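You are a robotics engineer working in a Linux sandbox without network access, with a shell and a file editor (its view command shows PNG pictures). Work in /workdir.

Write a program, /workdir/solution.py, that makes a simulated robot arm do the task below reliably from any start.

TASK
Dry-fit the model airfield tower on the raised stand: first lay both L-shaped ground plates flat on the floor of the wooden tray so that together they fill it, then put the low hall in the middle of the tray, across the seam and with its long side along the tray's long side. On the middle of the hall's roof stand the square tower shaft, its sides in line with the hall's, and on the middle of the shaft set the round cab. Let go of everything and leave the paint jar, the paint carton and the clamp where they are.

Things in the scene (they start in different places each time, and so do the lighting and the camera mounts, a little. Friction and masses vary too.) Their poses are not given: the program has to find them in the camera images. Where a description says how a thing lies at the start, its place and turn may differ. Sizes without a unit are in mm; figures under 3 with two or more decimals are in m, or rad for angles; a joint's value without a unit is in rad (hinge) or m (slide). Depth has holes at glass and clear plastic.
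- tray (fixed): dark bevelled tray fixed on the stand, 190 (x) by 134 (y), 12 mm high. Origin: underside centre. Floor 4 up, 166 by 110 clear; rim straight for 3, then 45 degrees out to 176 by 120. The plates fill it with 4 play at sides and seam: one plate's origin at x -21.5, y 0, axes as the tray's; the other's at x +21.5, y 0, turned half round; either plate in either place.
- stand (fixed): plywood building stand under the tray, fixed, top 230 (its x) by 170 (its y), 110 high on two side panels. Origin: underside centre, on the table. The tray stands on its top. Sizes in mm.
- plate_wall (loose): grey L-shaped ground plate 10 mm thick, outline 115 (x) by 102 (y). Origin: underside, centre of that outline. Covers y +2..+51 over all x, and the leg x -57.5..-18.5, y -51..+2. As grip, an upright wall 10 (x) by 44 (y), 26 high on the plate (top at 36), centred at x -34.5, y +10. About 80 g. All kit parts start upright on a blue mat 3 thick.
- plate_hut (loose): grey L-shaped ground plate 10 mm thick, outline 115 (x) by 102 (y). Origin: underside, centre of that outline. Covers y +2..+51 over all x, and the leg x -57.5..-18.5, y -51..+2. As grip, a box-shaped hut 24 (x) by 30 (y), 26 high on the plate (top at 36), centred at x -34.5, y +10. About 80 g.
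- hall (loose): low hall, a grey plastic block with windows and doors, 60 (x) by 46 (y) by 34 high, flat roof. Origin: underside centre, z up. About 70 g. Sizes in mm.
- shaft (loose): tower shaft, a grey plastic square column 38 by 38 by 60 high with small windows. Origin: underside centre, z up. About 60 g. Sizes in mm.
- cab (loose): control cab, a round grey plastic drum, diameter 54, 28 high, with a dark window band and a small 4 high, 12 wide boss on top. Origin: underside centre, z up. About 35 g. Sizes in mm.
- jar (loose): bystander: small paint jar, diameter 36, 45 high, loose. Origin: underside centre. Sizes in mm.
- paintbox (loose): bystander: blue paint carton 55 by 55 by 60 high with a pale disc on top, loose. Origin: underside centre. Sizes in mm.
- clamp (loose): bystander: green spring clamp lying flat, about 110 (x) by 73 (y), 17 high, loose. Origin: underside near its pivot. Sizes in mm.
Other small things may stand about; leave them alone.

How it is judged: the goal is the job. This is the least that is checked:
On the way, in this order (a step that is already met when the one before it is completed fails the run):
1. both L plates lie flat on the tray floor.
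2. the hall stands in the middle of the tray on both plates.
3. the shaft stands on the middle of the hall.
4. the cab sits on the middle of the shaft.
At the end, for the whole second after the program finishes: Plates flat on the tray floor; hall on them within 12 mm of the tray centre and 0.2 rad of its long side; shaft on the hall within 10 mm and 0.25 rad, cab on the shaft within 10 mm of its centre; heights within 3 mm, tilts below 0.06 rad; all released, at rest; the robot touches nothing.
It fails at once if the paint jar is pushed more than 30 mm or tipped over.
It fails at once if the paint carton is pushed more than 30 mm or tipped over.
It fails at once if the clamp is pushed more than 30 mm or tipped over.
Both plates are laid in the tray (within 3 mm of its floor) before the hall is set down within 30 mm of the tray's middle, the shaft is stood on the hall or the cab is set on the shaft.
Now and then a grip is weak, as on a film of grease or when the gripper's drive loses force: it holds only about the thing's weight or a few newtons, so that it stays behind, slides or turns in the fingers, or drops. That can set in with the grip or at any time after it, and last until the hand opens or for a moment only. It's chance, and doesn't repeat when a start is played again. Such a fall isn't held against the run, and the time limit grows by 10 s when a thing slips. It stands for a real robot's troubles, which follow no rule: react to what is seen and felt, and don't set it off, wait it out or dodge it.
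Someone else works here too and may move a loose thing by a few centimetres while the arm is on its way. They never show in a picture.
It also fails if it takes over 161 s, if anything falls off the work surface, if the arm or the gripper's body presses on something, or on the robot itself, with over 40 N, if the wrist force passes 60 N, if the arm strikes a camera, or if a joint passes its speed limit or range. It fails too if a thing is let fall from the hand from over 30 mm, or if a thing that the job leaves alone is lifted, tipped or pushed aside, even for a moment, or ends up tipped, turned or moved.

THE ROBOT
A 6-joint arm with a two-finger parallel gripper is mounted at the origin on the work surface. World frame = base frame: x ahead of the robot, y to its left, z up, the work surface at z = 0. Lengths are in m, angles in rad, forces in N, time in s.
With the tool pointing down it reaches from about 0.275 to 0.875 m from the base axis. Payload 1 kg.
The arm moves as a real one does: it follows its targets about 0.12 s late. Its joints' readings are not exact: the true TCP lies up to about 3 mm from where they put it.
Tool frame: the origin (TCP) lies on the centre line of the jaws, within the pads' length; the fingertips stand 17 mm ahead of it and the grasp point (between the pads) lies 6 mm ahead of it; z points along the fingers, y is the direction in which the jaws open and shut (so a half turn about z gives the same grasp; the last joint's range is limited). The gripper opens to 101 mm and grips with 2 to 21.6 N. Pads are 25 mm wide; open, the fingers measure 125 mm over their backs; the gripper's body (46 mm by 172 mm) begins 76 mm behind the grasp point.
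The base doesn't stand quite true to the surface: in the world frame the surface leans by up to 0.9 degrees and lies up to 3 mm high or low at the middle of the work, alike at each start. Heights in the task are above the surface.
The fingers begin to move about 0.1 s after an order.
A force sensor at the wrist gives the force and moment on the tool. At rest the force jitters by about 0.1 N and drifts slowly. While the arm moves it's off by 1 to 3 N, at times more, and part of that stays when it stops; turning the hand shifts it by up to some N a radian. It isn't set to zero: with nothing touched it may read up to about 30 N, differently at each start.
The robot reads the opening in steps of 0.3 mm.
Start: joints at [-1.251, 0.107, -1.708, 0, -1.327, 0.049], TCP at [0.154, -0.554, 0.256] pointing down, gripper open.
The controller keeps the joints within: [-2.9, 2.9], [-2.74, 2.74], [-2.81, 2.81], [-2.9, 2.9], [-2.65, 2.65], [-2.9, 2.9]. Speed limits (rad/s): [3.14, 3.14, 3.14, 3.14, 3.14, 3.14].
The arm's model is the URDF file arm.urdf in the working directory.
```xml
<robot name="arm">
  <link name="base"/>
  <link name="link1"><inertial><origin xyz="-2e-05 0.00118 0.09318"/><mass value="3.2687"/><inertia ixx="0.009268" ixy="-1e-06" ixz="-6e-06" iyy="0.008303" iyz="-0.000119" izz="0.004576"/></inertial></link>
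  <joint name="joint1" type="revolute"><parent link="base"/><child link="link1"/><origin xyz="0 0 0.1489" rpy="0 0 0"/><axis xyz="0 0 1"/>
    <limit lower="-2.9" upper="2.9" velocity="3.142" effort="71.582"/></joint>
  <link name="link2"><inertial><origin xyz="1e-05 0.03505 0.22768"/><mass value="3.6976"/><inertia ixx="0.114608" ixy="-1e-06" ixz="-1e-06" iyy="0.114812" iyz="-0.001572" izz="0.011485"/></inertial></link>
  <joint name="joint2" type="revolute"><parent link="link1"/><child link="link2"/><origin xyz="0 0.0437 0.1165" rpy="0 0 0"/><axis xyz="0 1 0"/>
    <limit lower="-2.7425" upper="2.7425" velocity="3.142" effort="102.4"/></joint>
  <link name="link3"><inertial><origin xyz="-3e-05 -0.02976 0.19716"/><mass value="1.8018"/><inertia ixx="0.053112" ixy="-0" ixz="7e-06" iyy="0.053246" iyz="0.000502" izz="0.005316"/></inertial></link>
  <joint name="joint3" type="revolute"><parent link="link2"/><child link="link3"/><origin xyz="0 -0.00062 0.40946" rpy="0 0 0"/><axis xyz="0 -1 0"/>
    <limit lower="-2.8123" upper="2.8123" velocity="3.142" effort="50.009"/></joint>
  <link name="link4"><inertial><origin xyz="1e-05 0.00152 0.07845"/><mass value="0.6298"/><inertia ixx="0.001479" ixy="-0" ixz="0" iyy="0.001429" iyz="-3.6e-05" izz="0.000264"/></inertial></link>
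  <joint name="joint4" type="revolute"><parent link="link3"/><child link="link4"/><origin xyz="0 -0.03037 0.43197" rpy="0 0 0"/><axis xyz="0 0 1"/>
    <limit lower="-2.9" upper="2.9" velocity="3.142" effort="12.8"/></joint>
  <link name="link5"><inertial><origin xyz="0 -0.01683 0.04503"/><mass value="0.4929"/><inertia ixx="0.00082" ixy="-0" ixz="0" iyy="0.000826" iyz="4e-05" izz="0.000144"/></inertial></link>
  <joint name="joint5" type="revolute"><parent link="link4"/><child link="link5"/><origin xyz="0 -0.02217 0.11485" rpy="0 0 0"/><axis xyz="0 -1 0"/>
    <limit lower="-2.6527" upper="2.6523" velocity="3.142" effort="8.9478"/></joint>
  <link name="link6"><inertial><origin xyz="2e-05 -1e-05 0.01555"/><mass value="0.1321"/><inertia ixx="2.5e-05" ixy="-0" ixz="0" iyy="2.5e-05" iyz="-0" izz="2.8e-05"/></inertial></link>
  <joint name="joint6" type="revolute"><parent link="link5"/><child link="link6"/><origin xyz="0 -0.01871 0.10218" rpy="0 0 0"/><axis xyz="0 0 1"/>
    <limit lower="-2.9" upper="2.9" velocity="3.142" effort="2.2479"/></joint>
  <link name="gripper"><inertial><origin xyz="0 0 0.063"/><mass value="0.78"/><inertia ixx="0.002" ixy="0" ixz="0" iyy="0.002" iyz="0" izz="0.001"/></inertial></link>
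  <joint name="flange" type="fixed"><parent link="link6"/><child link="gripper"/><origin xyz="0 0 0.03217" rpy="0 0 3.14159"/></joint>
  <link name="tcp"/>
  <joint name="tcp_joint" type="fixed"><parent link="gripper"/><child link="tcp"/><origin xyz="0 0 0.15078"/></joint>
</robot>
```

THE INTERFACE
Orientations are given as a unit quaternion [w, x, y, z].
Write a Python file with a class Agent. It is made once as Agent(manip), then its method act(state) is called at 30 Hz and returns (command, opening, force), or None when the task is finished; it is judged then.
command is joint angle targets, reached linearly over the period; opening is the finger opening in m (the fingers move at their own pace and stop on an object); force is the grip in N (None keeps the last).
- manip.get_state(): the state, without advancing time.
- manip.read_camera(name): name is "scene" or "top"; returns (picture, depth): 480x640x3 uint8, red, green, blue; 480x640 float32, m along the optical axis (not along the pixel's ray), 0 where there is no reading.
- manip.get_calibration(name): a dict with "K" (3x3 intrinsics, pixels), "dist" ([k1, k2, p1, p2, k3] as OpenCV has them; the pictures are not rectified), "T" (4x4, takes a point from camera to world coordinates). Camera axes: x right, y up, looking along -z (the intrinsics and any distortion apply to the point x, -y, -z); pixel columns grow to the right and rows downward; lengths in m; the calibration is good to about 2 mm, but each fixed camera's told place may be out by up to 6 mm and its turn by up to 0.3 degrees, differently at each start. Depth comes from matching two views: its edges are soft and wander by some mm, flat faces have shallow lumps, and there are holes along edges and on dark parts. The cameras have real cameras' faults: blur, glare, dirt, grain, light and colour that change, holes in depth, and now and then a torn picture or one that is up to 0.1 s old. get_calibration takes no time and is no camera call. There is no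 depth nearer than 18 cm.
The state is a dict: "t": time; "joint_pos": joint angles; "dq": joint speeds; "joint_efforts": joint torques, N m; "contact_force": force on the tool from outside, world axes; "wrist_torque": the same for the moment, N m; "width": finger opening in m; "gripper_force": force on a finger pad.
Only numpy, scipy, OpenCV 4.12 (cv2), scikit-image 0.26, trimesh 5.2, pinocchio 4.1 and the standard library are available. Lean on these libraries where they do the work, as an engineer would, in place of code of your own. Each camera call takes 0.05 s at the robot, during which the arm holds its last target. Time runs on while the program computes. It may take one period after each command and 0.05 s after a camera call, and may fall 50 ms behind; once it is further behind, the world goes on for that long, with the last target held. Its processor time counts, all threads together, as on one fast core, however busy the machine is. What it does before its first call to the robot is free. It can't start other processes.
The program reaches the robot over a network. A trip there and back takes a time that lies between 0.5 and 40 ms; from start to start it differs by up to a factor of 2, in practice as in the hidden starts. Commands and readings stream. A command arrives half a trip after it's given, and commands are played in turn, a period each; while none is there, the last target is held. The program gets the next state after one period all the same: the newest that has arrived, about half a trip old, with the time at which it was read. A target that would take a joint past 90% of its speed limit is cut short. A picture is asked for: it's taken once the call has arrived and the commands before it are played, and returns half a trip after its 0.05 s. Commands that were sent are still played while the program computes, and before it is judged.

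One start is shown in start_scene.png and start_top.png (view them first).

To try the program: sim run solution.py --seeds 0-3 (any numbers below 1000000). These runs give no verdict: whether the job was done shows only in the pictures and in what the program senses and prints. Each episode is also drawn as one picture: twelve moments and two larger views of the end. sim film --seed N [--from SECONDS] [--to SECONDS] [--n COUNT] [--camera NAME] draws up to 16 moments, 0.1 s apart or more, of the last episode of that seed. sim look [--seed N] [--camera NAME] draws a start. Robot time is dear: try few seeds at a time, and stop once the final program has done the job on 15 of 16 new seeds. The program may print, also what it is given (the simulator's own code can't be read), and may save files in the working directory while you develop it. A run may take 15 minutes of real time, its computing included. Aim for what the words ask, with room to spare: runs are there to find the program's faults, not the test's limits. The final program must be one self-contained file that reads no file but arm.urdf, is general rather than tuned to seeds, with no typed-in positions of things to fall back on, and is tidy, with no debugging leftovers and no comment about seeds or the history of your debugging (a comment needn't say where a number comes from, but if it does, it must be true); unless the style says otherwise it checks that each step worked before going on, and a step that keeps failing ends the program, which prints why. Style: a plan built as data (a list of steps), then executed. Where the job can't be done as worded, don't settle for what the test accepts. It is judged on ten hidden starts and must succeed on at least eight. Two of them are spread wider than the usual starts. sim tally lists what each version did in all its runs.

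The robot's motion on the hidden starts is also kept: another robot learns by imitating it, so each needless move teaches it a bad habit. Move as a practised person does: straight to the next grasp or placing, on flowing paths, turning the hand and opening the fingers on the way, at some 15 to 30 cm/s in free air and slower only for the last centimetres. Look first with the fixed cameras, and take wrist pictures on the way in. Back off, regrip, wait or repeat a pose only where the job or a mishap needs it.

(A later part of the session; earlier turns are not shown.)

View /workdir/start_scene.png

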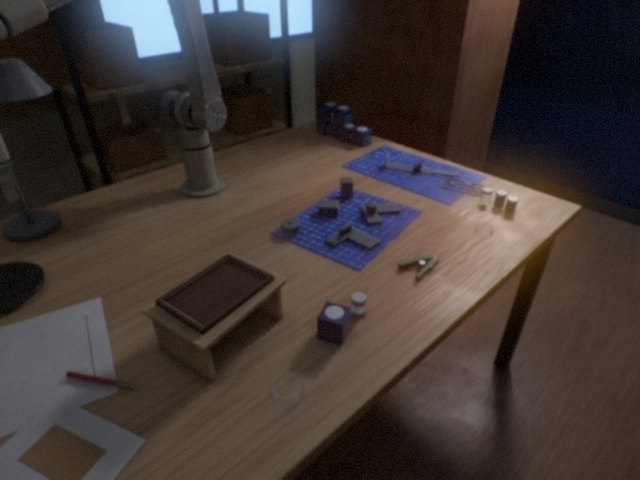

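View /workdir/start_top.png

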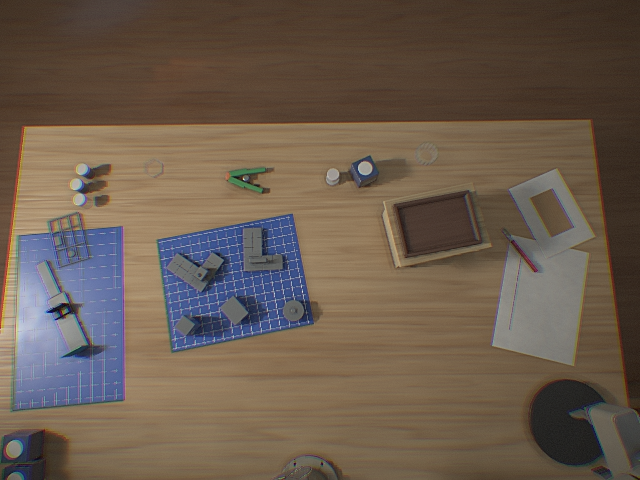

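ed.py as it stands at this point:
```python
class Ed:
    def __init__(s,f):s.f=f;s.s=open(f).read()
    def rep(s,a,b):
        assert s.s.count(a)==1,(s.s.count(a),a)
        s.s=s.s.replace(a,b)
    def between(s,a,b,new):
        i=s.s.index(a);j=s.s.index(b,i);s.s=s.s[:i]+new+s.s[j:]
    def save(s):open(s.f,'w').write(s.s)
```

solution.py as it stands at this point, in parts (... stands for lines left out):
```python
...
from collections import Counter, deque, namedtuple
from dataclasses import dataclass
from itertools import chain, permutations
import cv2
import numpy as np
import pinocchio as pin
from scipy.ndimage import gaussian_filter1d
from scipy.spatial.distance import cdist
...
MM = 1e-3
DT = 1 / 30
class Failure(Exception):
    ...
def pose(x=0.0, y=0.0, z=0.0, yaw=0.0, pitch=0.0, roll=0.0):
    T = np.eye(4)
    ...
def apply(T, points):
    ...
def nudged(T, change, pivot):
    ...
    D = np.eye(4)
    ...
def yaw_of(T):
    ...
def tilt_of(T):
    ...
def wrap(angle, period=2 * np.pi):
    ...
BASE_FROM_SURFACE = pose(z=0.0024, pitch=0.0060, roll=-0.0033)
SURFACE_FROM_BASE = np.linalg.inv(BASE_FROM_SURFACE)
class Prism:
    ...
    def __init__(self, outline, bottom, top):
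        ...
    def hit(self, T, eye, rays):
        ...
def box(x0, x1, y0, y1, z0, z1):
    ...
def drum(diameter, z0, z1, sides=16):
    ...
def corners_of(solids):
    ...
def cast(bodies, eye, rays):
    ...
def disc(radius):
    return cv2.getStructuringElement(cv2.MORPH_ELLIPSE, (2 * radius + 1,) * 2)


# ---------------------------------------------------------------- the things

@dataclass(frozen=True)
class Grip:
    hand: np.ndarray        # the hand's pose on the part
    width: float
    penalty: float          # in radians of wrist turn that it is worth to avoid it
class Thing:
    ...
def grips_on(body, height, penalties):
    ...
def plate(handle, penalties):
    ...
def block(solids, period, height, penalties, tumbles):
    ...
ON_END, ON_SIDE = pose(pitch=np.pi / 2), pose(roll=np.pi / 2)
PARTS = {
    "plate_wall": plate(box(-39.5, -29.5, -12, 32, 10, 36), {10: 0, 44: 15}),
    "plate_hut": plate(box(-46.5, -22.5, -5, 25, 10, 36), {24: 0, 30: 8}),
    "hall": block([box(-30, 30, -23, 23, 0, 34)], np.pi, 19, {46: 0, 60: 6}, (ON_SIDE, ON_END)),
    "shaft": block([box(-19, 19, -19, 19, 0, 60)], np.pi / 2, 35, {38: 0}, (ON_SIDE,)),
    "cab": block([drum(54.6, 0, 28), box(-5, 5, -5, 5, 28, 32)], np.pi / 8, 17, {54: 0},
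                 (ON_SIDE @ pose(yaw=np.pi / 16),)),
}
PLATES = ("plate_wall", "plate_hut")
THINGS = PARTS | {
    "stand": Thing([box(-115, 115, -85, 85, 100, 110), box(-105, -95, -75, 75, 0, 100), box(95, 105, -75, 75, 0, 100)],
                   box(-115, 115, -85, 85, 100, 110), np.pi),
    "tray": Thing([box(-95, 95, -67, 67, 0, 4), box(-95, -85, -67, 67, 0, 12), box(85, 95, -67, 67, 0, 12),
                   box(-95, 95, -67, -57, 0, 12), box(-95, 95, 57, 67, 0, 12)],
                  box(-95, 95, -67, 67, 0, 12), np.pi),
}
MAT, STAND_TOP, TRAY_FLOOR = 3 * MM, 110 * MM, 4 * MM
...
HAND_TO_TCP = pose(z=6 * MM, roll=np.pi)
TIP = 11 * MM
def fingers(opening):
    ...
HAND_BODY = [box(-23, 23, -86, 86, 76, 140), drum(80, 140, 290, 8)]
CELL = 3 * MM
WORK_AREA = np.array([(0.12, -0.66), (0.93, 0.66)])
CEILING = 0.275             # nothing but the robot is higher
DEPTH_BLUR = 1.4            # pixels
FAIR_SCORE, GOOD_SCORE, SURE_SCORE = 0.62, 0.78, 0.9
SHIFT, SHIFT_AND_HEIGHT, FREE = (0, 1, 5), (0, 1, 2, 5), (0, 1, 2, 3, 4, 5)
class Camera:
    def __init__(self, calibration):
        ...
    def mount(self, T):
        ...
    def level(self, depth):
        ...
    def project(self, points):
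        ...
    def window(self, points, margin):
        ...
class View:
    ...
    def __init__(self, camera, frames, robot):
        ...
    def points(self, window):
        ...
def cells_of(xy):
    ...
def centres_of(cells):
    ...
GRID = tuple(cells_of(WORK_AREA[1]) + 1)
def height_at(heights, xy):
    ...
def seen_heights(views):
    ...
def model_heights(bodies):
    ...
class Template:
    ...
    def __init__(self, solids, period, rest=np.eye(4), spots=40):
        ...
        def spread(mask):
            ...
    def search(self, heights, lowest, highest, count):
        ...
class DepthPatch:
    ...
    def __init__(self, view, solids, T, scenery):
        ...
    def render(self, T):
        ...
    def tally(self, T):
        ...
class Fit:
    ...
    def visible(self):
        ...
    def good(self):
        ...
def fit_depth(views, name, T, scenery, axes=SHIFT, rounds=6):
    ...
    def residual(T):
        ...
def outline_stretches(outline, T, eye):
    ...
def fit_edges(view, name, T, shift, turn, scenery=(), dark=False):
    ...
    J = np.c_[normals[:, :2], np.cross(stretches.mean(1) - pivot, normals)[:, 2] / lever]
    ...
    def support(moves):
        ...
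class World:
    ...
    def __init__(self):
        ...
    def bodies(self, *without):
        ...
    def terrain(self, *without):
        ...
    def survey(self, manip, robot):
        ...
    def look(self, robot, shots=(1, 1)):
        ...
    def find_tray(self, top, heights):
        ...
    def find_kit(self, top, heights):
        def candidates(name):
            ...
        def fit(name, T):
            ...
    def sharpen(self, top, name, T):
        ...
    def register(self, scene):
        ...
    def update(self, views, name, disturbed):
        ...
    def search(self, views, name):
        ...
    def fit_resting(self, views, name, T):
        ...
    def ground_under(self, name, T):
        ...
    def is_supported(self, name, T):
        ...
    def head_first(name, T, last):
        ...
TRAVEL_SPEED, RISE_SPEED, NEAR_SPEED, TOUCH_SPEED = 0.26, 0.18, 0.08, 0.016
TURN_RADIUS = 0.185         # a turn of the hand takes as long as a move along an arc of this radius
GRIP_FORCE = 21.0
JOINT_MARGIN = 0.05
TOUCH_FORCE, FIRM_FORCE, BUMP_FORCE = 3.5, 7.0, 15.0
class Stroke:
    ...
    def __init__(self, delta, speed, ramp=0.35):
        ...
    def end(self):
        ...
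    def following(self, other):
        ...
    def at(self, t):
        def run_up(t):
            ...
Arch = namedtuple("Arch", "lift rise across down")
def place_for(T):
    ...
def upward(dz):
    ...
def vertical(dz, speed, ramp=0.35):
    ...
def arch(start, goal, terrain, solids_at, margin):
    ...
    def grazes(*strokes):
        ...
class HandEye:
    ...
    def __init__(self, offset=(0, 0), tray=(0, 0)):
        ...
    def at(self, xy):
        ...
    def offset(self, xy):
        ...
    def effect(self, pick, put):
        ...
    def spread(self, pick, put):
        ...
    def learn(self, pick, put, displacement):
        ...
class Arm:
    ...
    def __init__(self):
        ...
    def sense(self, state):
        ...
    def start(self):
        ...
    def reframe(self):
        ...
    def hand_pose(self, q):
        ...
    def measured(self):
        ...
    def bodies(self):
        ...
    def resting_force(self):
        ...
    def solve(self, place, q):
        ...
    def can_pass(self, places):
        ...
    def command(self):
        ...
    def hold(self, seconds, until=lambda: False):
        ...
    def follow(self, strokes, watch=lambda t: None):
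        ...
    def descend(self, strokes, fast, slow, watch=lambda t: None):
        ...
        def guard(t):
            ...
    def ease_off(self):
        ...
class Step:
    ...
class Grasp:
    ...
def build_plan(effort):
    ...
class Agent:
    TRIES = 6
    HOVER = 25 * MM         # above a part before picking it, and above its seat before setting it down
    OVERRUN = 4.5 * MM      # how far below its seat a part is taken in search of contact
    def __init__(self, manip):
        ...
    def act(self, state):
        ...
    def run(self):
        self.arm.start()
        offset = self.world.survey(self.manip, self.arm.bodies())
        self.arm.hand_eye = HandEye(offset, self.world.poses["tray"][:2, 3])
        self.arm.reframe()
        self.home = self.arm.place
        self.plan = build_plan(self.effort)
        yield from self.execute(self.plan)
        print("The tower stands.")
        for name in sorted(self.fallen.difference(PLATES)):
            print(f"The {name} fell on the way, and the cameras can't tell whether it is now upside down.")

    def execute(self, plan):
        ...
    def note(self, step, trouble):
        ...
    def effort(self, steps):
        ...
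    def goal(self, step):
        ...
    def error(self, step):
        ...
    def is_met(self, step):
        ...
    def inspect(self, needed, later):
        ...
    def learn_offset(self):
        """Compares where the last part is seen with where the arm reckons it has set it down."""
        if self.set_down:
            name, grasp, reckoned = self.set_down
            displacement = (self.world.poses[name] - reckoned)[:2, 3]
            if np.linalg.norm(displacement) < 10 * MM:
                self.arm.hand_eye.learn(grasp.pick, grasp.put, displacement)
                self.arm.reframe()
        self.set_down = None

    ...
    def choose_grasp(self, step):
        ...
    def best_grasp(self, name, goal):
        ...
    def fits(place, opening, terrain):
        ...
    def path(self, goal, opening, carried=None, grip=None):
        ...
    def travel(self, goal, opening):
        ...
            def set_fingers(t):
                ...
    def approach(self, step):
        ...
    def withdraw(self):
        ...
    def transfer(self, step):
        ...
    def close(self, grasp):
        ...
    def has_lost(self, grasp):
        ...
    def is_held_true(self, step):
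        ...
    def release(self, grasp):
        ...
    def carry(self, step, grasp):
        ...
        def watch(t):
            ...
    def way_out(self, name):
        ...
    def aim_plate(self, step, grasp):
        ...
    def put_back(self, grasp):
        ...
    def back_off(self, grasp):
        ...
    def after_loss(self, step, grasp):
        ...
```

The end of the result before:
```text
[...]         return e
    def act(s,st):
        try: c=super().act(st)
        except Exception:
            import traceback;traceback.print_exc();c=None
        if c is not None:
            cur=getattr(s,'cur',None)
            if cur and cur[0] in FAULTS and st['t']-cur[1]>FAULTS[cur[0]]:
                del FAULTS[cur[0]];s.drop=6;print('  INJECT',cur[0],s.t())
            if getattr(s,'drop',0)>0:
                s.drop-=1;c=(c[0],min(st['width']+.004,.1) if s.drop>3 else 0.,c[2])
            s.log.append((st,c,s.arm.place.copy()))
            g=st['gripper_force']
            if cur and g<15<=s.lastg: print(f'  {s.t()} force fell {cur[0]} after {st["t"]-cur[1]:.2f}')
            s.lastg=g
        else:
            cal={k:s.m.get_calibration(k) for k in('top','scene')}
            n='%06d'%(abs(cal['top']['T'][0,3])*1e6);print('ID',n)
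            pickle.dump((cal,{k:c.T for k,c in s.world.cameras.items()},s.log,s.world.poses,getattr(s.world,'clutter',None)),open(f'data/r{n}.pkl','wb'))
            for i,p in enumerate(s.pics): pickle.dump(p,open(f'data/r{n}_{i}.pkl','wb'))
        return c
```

```bash
cd /workdir && python - <<'P'
from ed import Ed
e=Ed('solution.py')
e.rep("# in radians of wrist turn that it is worth to avoid it","# how much extra wrist turn (rad) is accepted to avoid this grip")
e.rep("if np.linalg.norm(displacement) < 10 * MM:","if np.linalg.norm(displacement) < 13 * MM:")
e.rep('''        print("The tower stands.")
''','''        offsets = (f"{step.part} {np.linalg.norm(self.error(step)[:2, 3]) / MM:.1f}" for step in self.plan)
        print(f"The tower stands. Seen off their seats, in mm: {', '.join(offsets)}.")
''')
e.save()
P
awk 'length>120' solution.py; md5sum solution.py; sim run solution.py --seeds 100-103
```

```text
29a70a9a8c5acda83ca12cfdd20eecba  solution.py
seed 100: ran (41.25 s, 0.42 s of it while the program computed)
  peaks (forces smoothed over 0.04 s; joint_speed as a share of its limit): {'wrist_N': 4.51, 'joint_speed': 0.37}
  printed:
    plate_hut: the grip is weak
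    The tower stands. Seen off their seats, in mm: plate_wall 1.5, plate_hut 2.8, hall 1.1, shaft 0.5, cab 0.8.
seed 101: ran (40.25 s, 0.51 s of it while the program computed)
  peaks (forces smoothed over 0.04 s; joint_speed as a share of its limit): {'wrist_N': 4.7, 'joint_speed': 0.37}
  printed:
    The tower stands. Seen off their seats, in mm: plate_hut 2.6, plate_wall 3.1, hall 2.7, shaft 2.7, cab 1.4.
seed 102: ran (39.1 s, 0.4 s of it while the program computed)
  peaks (forces smoothed over 0.04 s; joint_speed as a share of its limit): {'wrist_N': 4.95, 'joint_speed': 0.35}
  printed:
    The tower stands. Seen off their seats, in mm: plate_hut 1.3, plate_wall 2.7, hall 1.9, shaft 3.0, cab 0.8.
seed 103: ran (40.26 s, 0.44 s of it while the program computed)
  peaks (forces smoothed over 0.04 s; joint_speed as a share of its limit): {'wrist_N': 4.78, 'joint_speed': 0.35}
  printed:
    The tower stands. Seen off their seats, in mm: plate_wall 2.6, plate_hut 2.9, hall 1.1, shaft 1.6, cab 1.5.
seed 100 drawn, picture: /workdir/pics/film_42_100.png
seed 101 drawn, picture: /workdir/pics/film_42_101.png
seed 102 drawn, picture: /workdir/pics/film_42_102.png
seed 103 drawn, picture: /workdir/pics/film_42_103.png
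4 run
```

View /workdir/pics/film_42_100.png

```bash
cd /workdir && sim run solution.py --seeds 104-107
```

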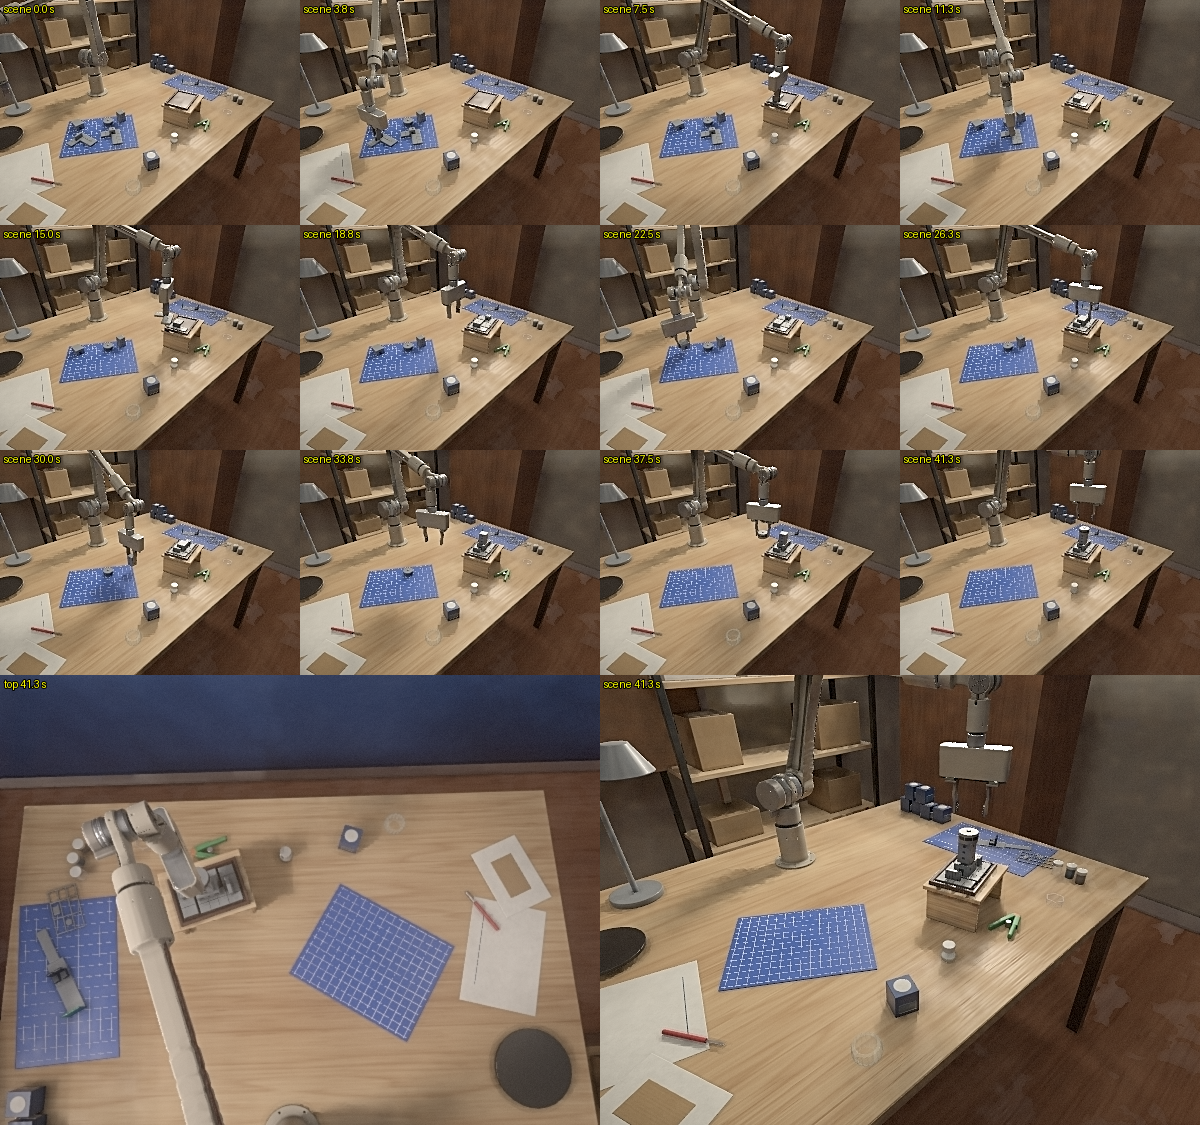

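```text
seed 104: ran (39.91 s, 0.35 s of it while the program computed)
  peaks (forces smoothed over 0.04 s; joint_speed as a share of its limit): {'wrist_N': 4.57, 'joint_speed': 0.4}
  printed:
    The tower stands. Seen off their seats, in mm: plate_hut 2.0, plate_wall 2.0, hall 0.3, shaft 1.1, cab 0.5.
seed 105: ran (37.5 s, 0.44 s of it while the program computed)
  peaks (forces smoothed over 0.04 s; joint_speed as a share of its limit): {'wrist_N': 4.44, 'joint_speed': 0.54}
  printed:
    The tower stands. Seen off their seats, in mm: plate_hut 1.6, plate_wall 1.9, hall 2.4, shaft 2.0, cab 2.1.
seed 106: ran (44.53 s, 0.35 s of it while the program computed)
  peaks (forces smoothed over 0.04 s; joint_speed as a share of its limit): {'wrist_N': 4.79, 'joint_speed': 0.54}
  printed:
    hall: the grip is weak
    The tower stands. Seen off their seats, in mm: plate_hut 4.8, plate_wall 2.3, hall 0.7, shaft 1.0, cab 1.3.
seed 107: ran (39.21 s, 0.55 s of it while the program computed)
  peaks (forces smoothed over 0.04 s; joint_speed as a share of its limit): {'wrist_N': 5.49, 'joint_speed': 0.44}
  printed:
    The tower stands. Seen off their seats, in mm: plate_wall 1.0, plate_hut 3.9, hall 2.0, shaft 0.3, cab 1.2.
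seed 104 drawn, picture: /workdir/pics/film_46_104.png
seed 105 drawn, picture: /workdir/pics/film_46_105.png
seed 106 drawn, picture: /workdir/pics/film_46_106.png
seed 107 drawn, picture: /workdir/pics/film_46_107.png
4 run
```

```bash
cd /workdir && sim run solution.py --seeds 108-111
```

```text
seed 108: ran (38.64 s, 0.4 s of it while the program computed)
  peaks (forces smoothed over 0.04 s; joint_speed as a share of its limit): {'wrist_N': 5.73, 'joint_speed': 0.57}
  printed:
    The tower stands. Seen off their seats, in mm: plate_wall 0.5, plate_hut 3.2, hall 1.4, shaft 2.2, cab 0.3.
seed 109: ran (38.23 s, 0.56 s of it while the program computed)
  peaks (forces smoothed over 0.04 s; joint_speed as a share of its limit): {'wrist_N': 6.25, 'joint_speed': 0.31}
  printed:
    The tower stands. Seen off their seats, in mm: plate_hut 3.0, plate_wall 2.8, hall 5.7, shaft 2.0, cab 4.8.
seed 110: ran (38.76 s, 0.37 s of it while the program computed)
  peaks (forces smoothed over 0.04 s; joint_speed as a share of its limit): {'wrist_N': 4.97, 'joint_speed': 0.36}
  printed:
    The tower stands. Seen off their seats, in mm: plate_hut 3.1, plate_wall 2.5, hall 2.0, shaft 1.0, cab 1.5.
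seed 111: ran (41.03 s, 0.39 s of it while the program computed)
  peaks (forces smoothed over 0.04 s; joint_speed as a share of its limit): {'wrist_N': 5.18, 'joint_speed': 0.37}
  printed:
    The tower stands. Seen off their seats, in mm: plate_wall 0.9, plate_hut 3.7, hall 2.0, shaft 2.2, cab 2.7.
seed 108 drawn, picture: /workdir/pics/film_50_108.png
seed 109 drawn, picture: /workdir/pics/film_50_109.png
seed 110 drawn, picture: /workdir/pics/film_50_110.png
seed 111 drawn, picture: /workdir/pics/film_50_111.png
4 run
```

```bash
cd /workdir && sim run solution.py --seeds 112-115; sim tally | tail -3
```

```text
seed 112: ran (37.36 s, 0.46 s of it while the program computed)
  peaks (forces smoothed over 0.04 s; joint_speed as a share of its limit): {'wrist_N': 5.26, 'joint_speed': 0.34}
  printed:
    The tower stands. Seen off their seats, in mm: plate_wall 3.7, plate_hut 1.8, hall 2.6, shaft 1.5, cab 4.8.
seed 113: ran (38.96 s, 0.62 s of it while the program computed)
  peaks (forces smoothed over 0.04 s; joint_speed as a share of its limit): {'wrist_N': 4.79, 'joint_speed': 0.43}
  printed:
    The tower stands. Seen off their seats, in mm: plate_hut 1.0, plate_wall 3.7, hall 2.9, shaft 1.3, cab 1.0.
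seed 114: ran (45.58 s, 0.42 s of it while the program computed)
  peaks (forces smoothed over 0.04 s; joint_speed as a share of its limit): {'wrist_N': 5.01, 'joint_speed': 0.33}
  printed:
    The tower stands. Seen off their seats, in mm: plate_wall 2.8, plate_hut 3.2, hall 2.3, shaft 1.1, cab 0.8.
seed 115: ran (47.85 s, 0.36 s of it while the program computed)
  peaks (forces smoothed over 0.04 s; joint_speed as a share of its limit): {'wrist_N': 5.93, 'joint_speed': 0.37}
  printed:
    plate_hut: the grip is weak
    cab: the grip is weak
    The tower stands. Seen off their seats, in mm: plate_wall 2.2, plate_hut 1.9, hall 0.3, shaft 2.3, cab 0.5.
seed 112 drawn, picture: /workdir/pics/film_54_112.png
seed 113 drawn, picture: /workdir/pics/film_54_113.png
seed 114 drawn, picture: /workdir/pics/film_54_114.png
seed 115 drawn, picture: /workdir/pics/film_54_115.png
4 run
version 8, dev.py: 3 runs, on seeds 20,22,29; peak wrist force 6 N, highest fall 96 mm, largest shift of a thing to be left alone 0 mm
version 9, dev.py: 1 runs, on seeds 20; peak wrist force 5 N, highest fall 131 mm, largest shift of a thing to be left alone 0 mm
version 10, solution.py as it stands: 16 runs, on seeds 100-115; peak wrist force 6 N, highest fall 0 mm, largest shift of a thing to be left alone 0 mm
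```

```bash
cd /workdir && python - <<'P'
import cv2,glob,numpy as np
for out,rng in (('a.png',range(100,108)),('b.png',range(108,116))):
    tiles=[]
    for s in rng:
        im=cv2.imread(glob.glob(f'pics/film_*_{s}.png')[0])
        t=im[675+40:675+340,600+100:600+520]
        t=cv2.resize(t,None,fx=1.15,fy=1.15,interpolation=cv2.INTER_CUBIC)
        cv2.putText(t,str(s),(5,20),0,0.7,(0,255,255),2);tiles.append(t)
    tiles.append(np.zeros_like(t))
    cv2.imwrite(out,np.vstack([np.hstack(tiles[i:i+3]) for i in (0,3,6)]))
P
md5sum solution.py; python -m pyflakes solution.py 2>&1 | head; grep -n -i -E "seed|debug|todo" solution.py
```

View /workdir/a.png

View /workdir/b.png

```text
29a70a9a8c5acda83ca12cfdd20eecba  solution.py
```

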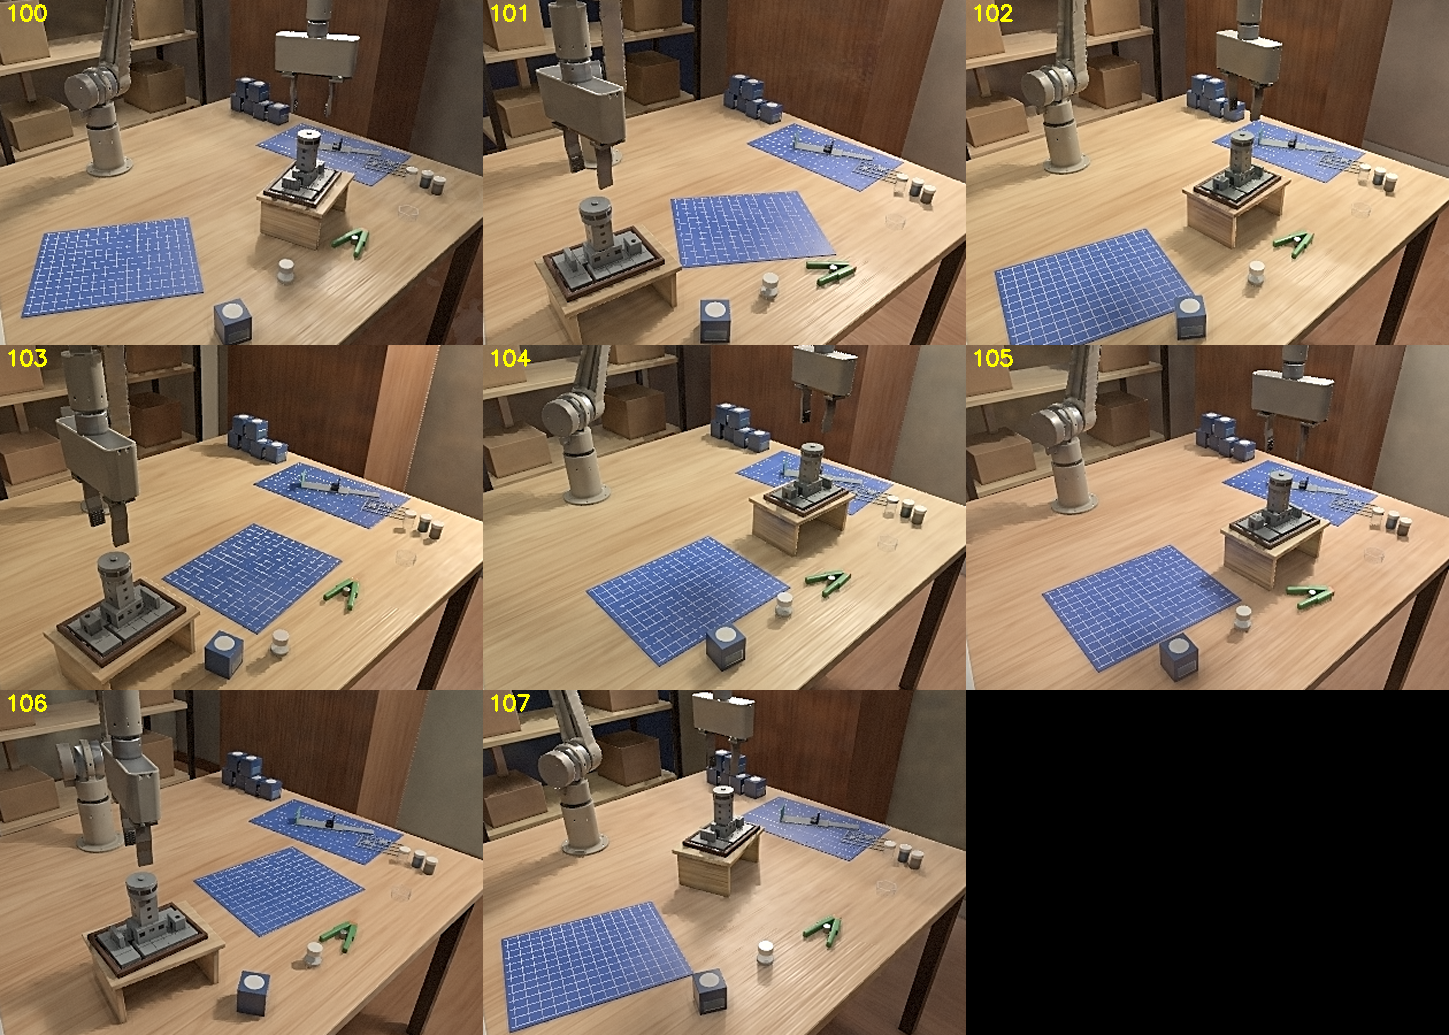

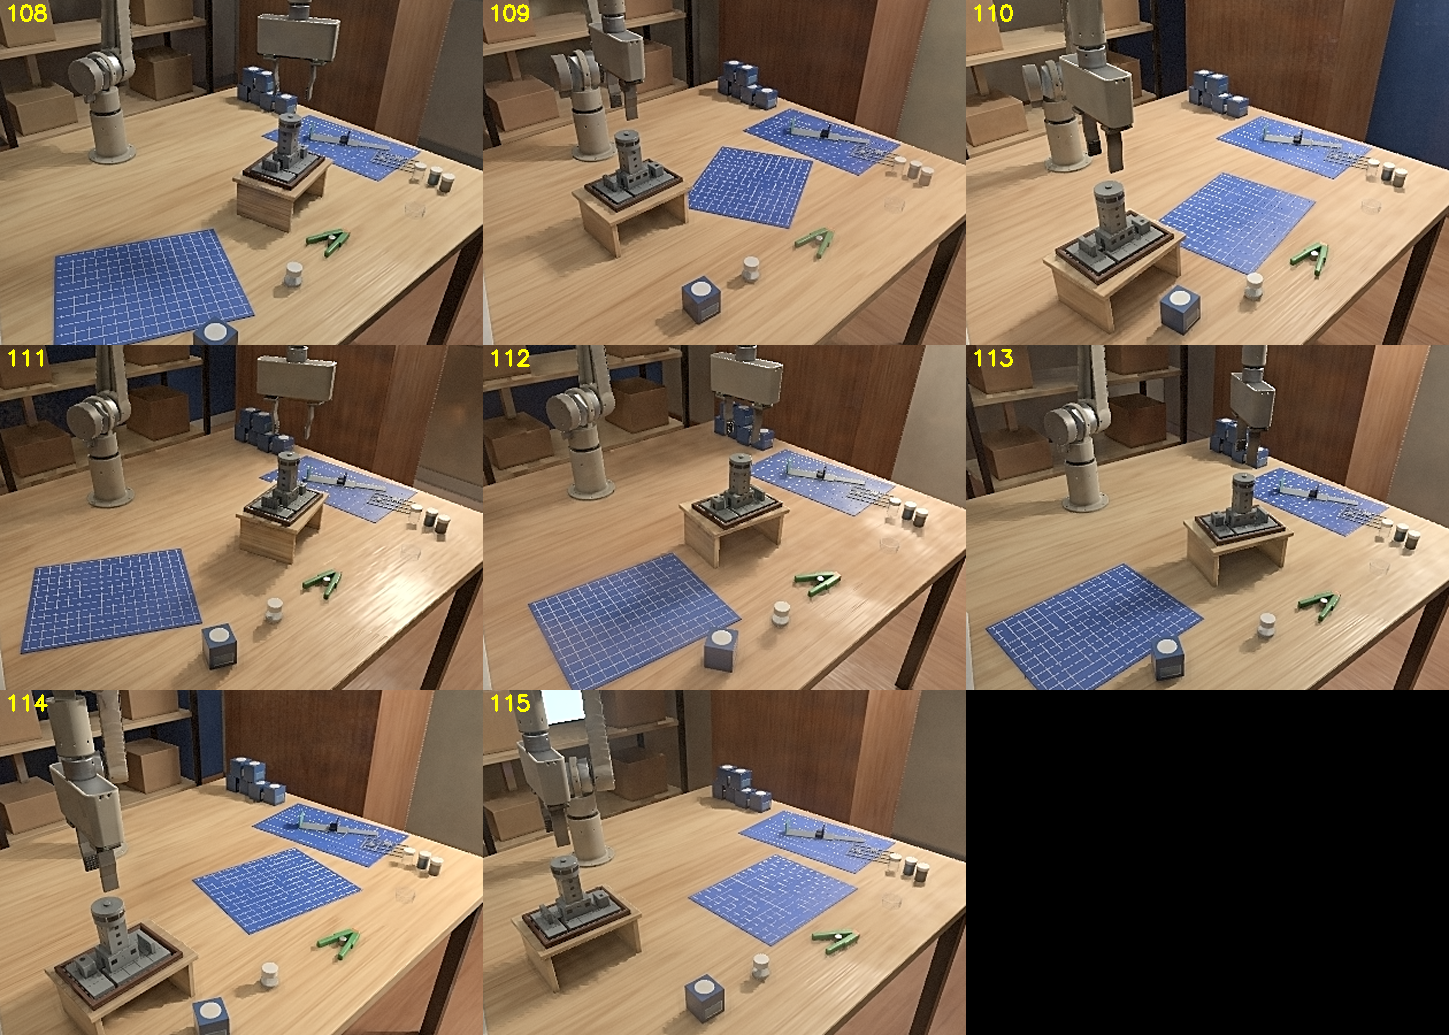

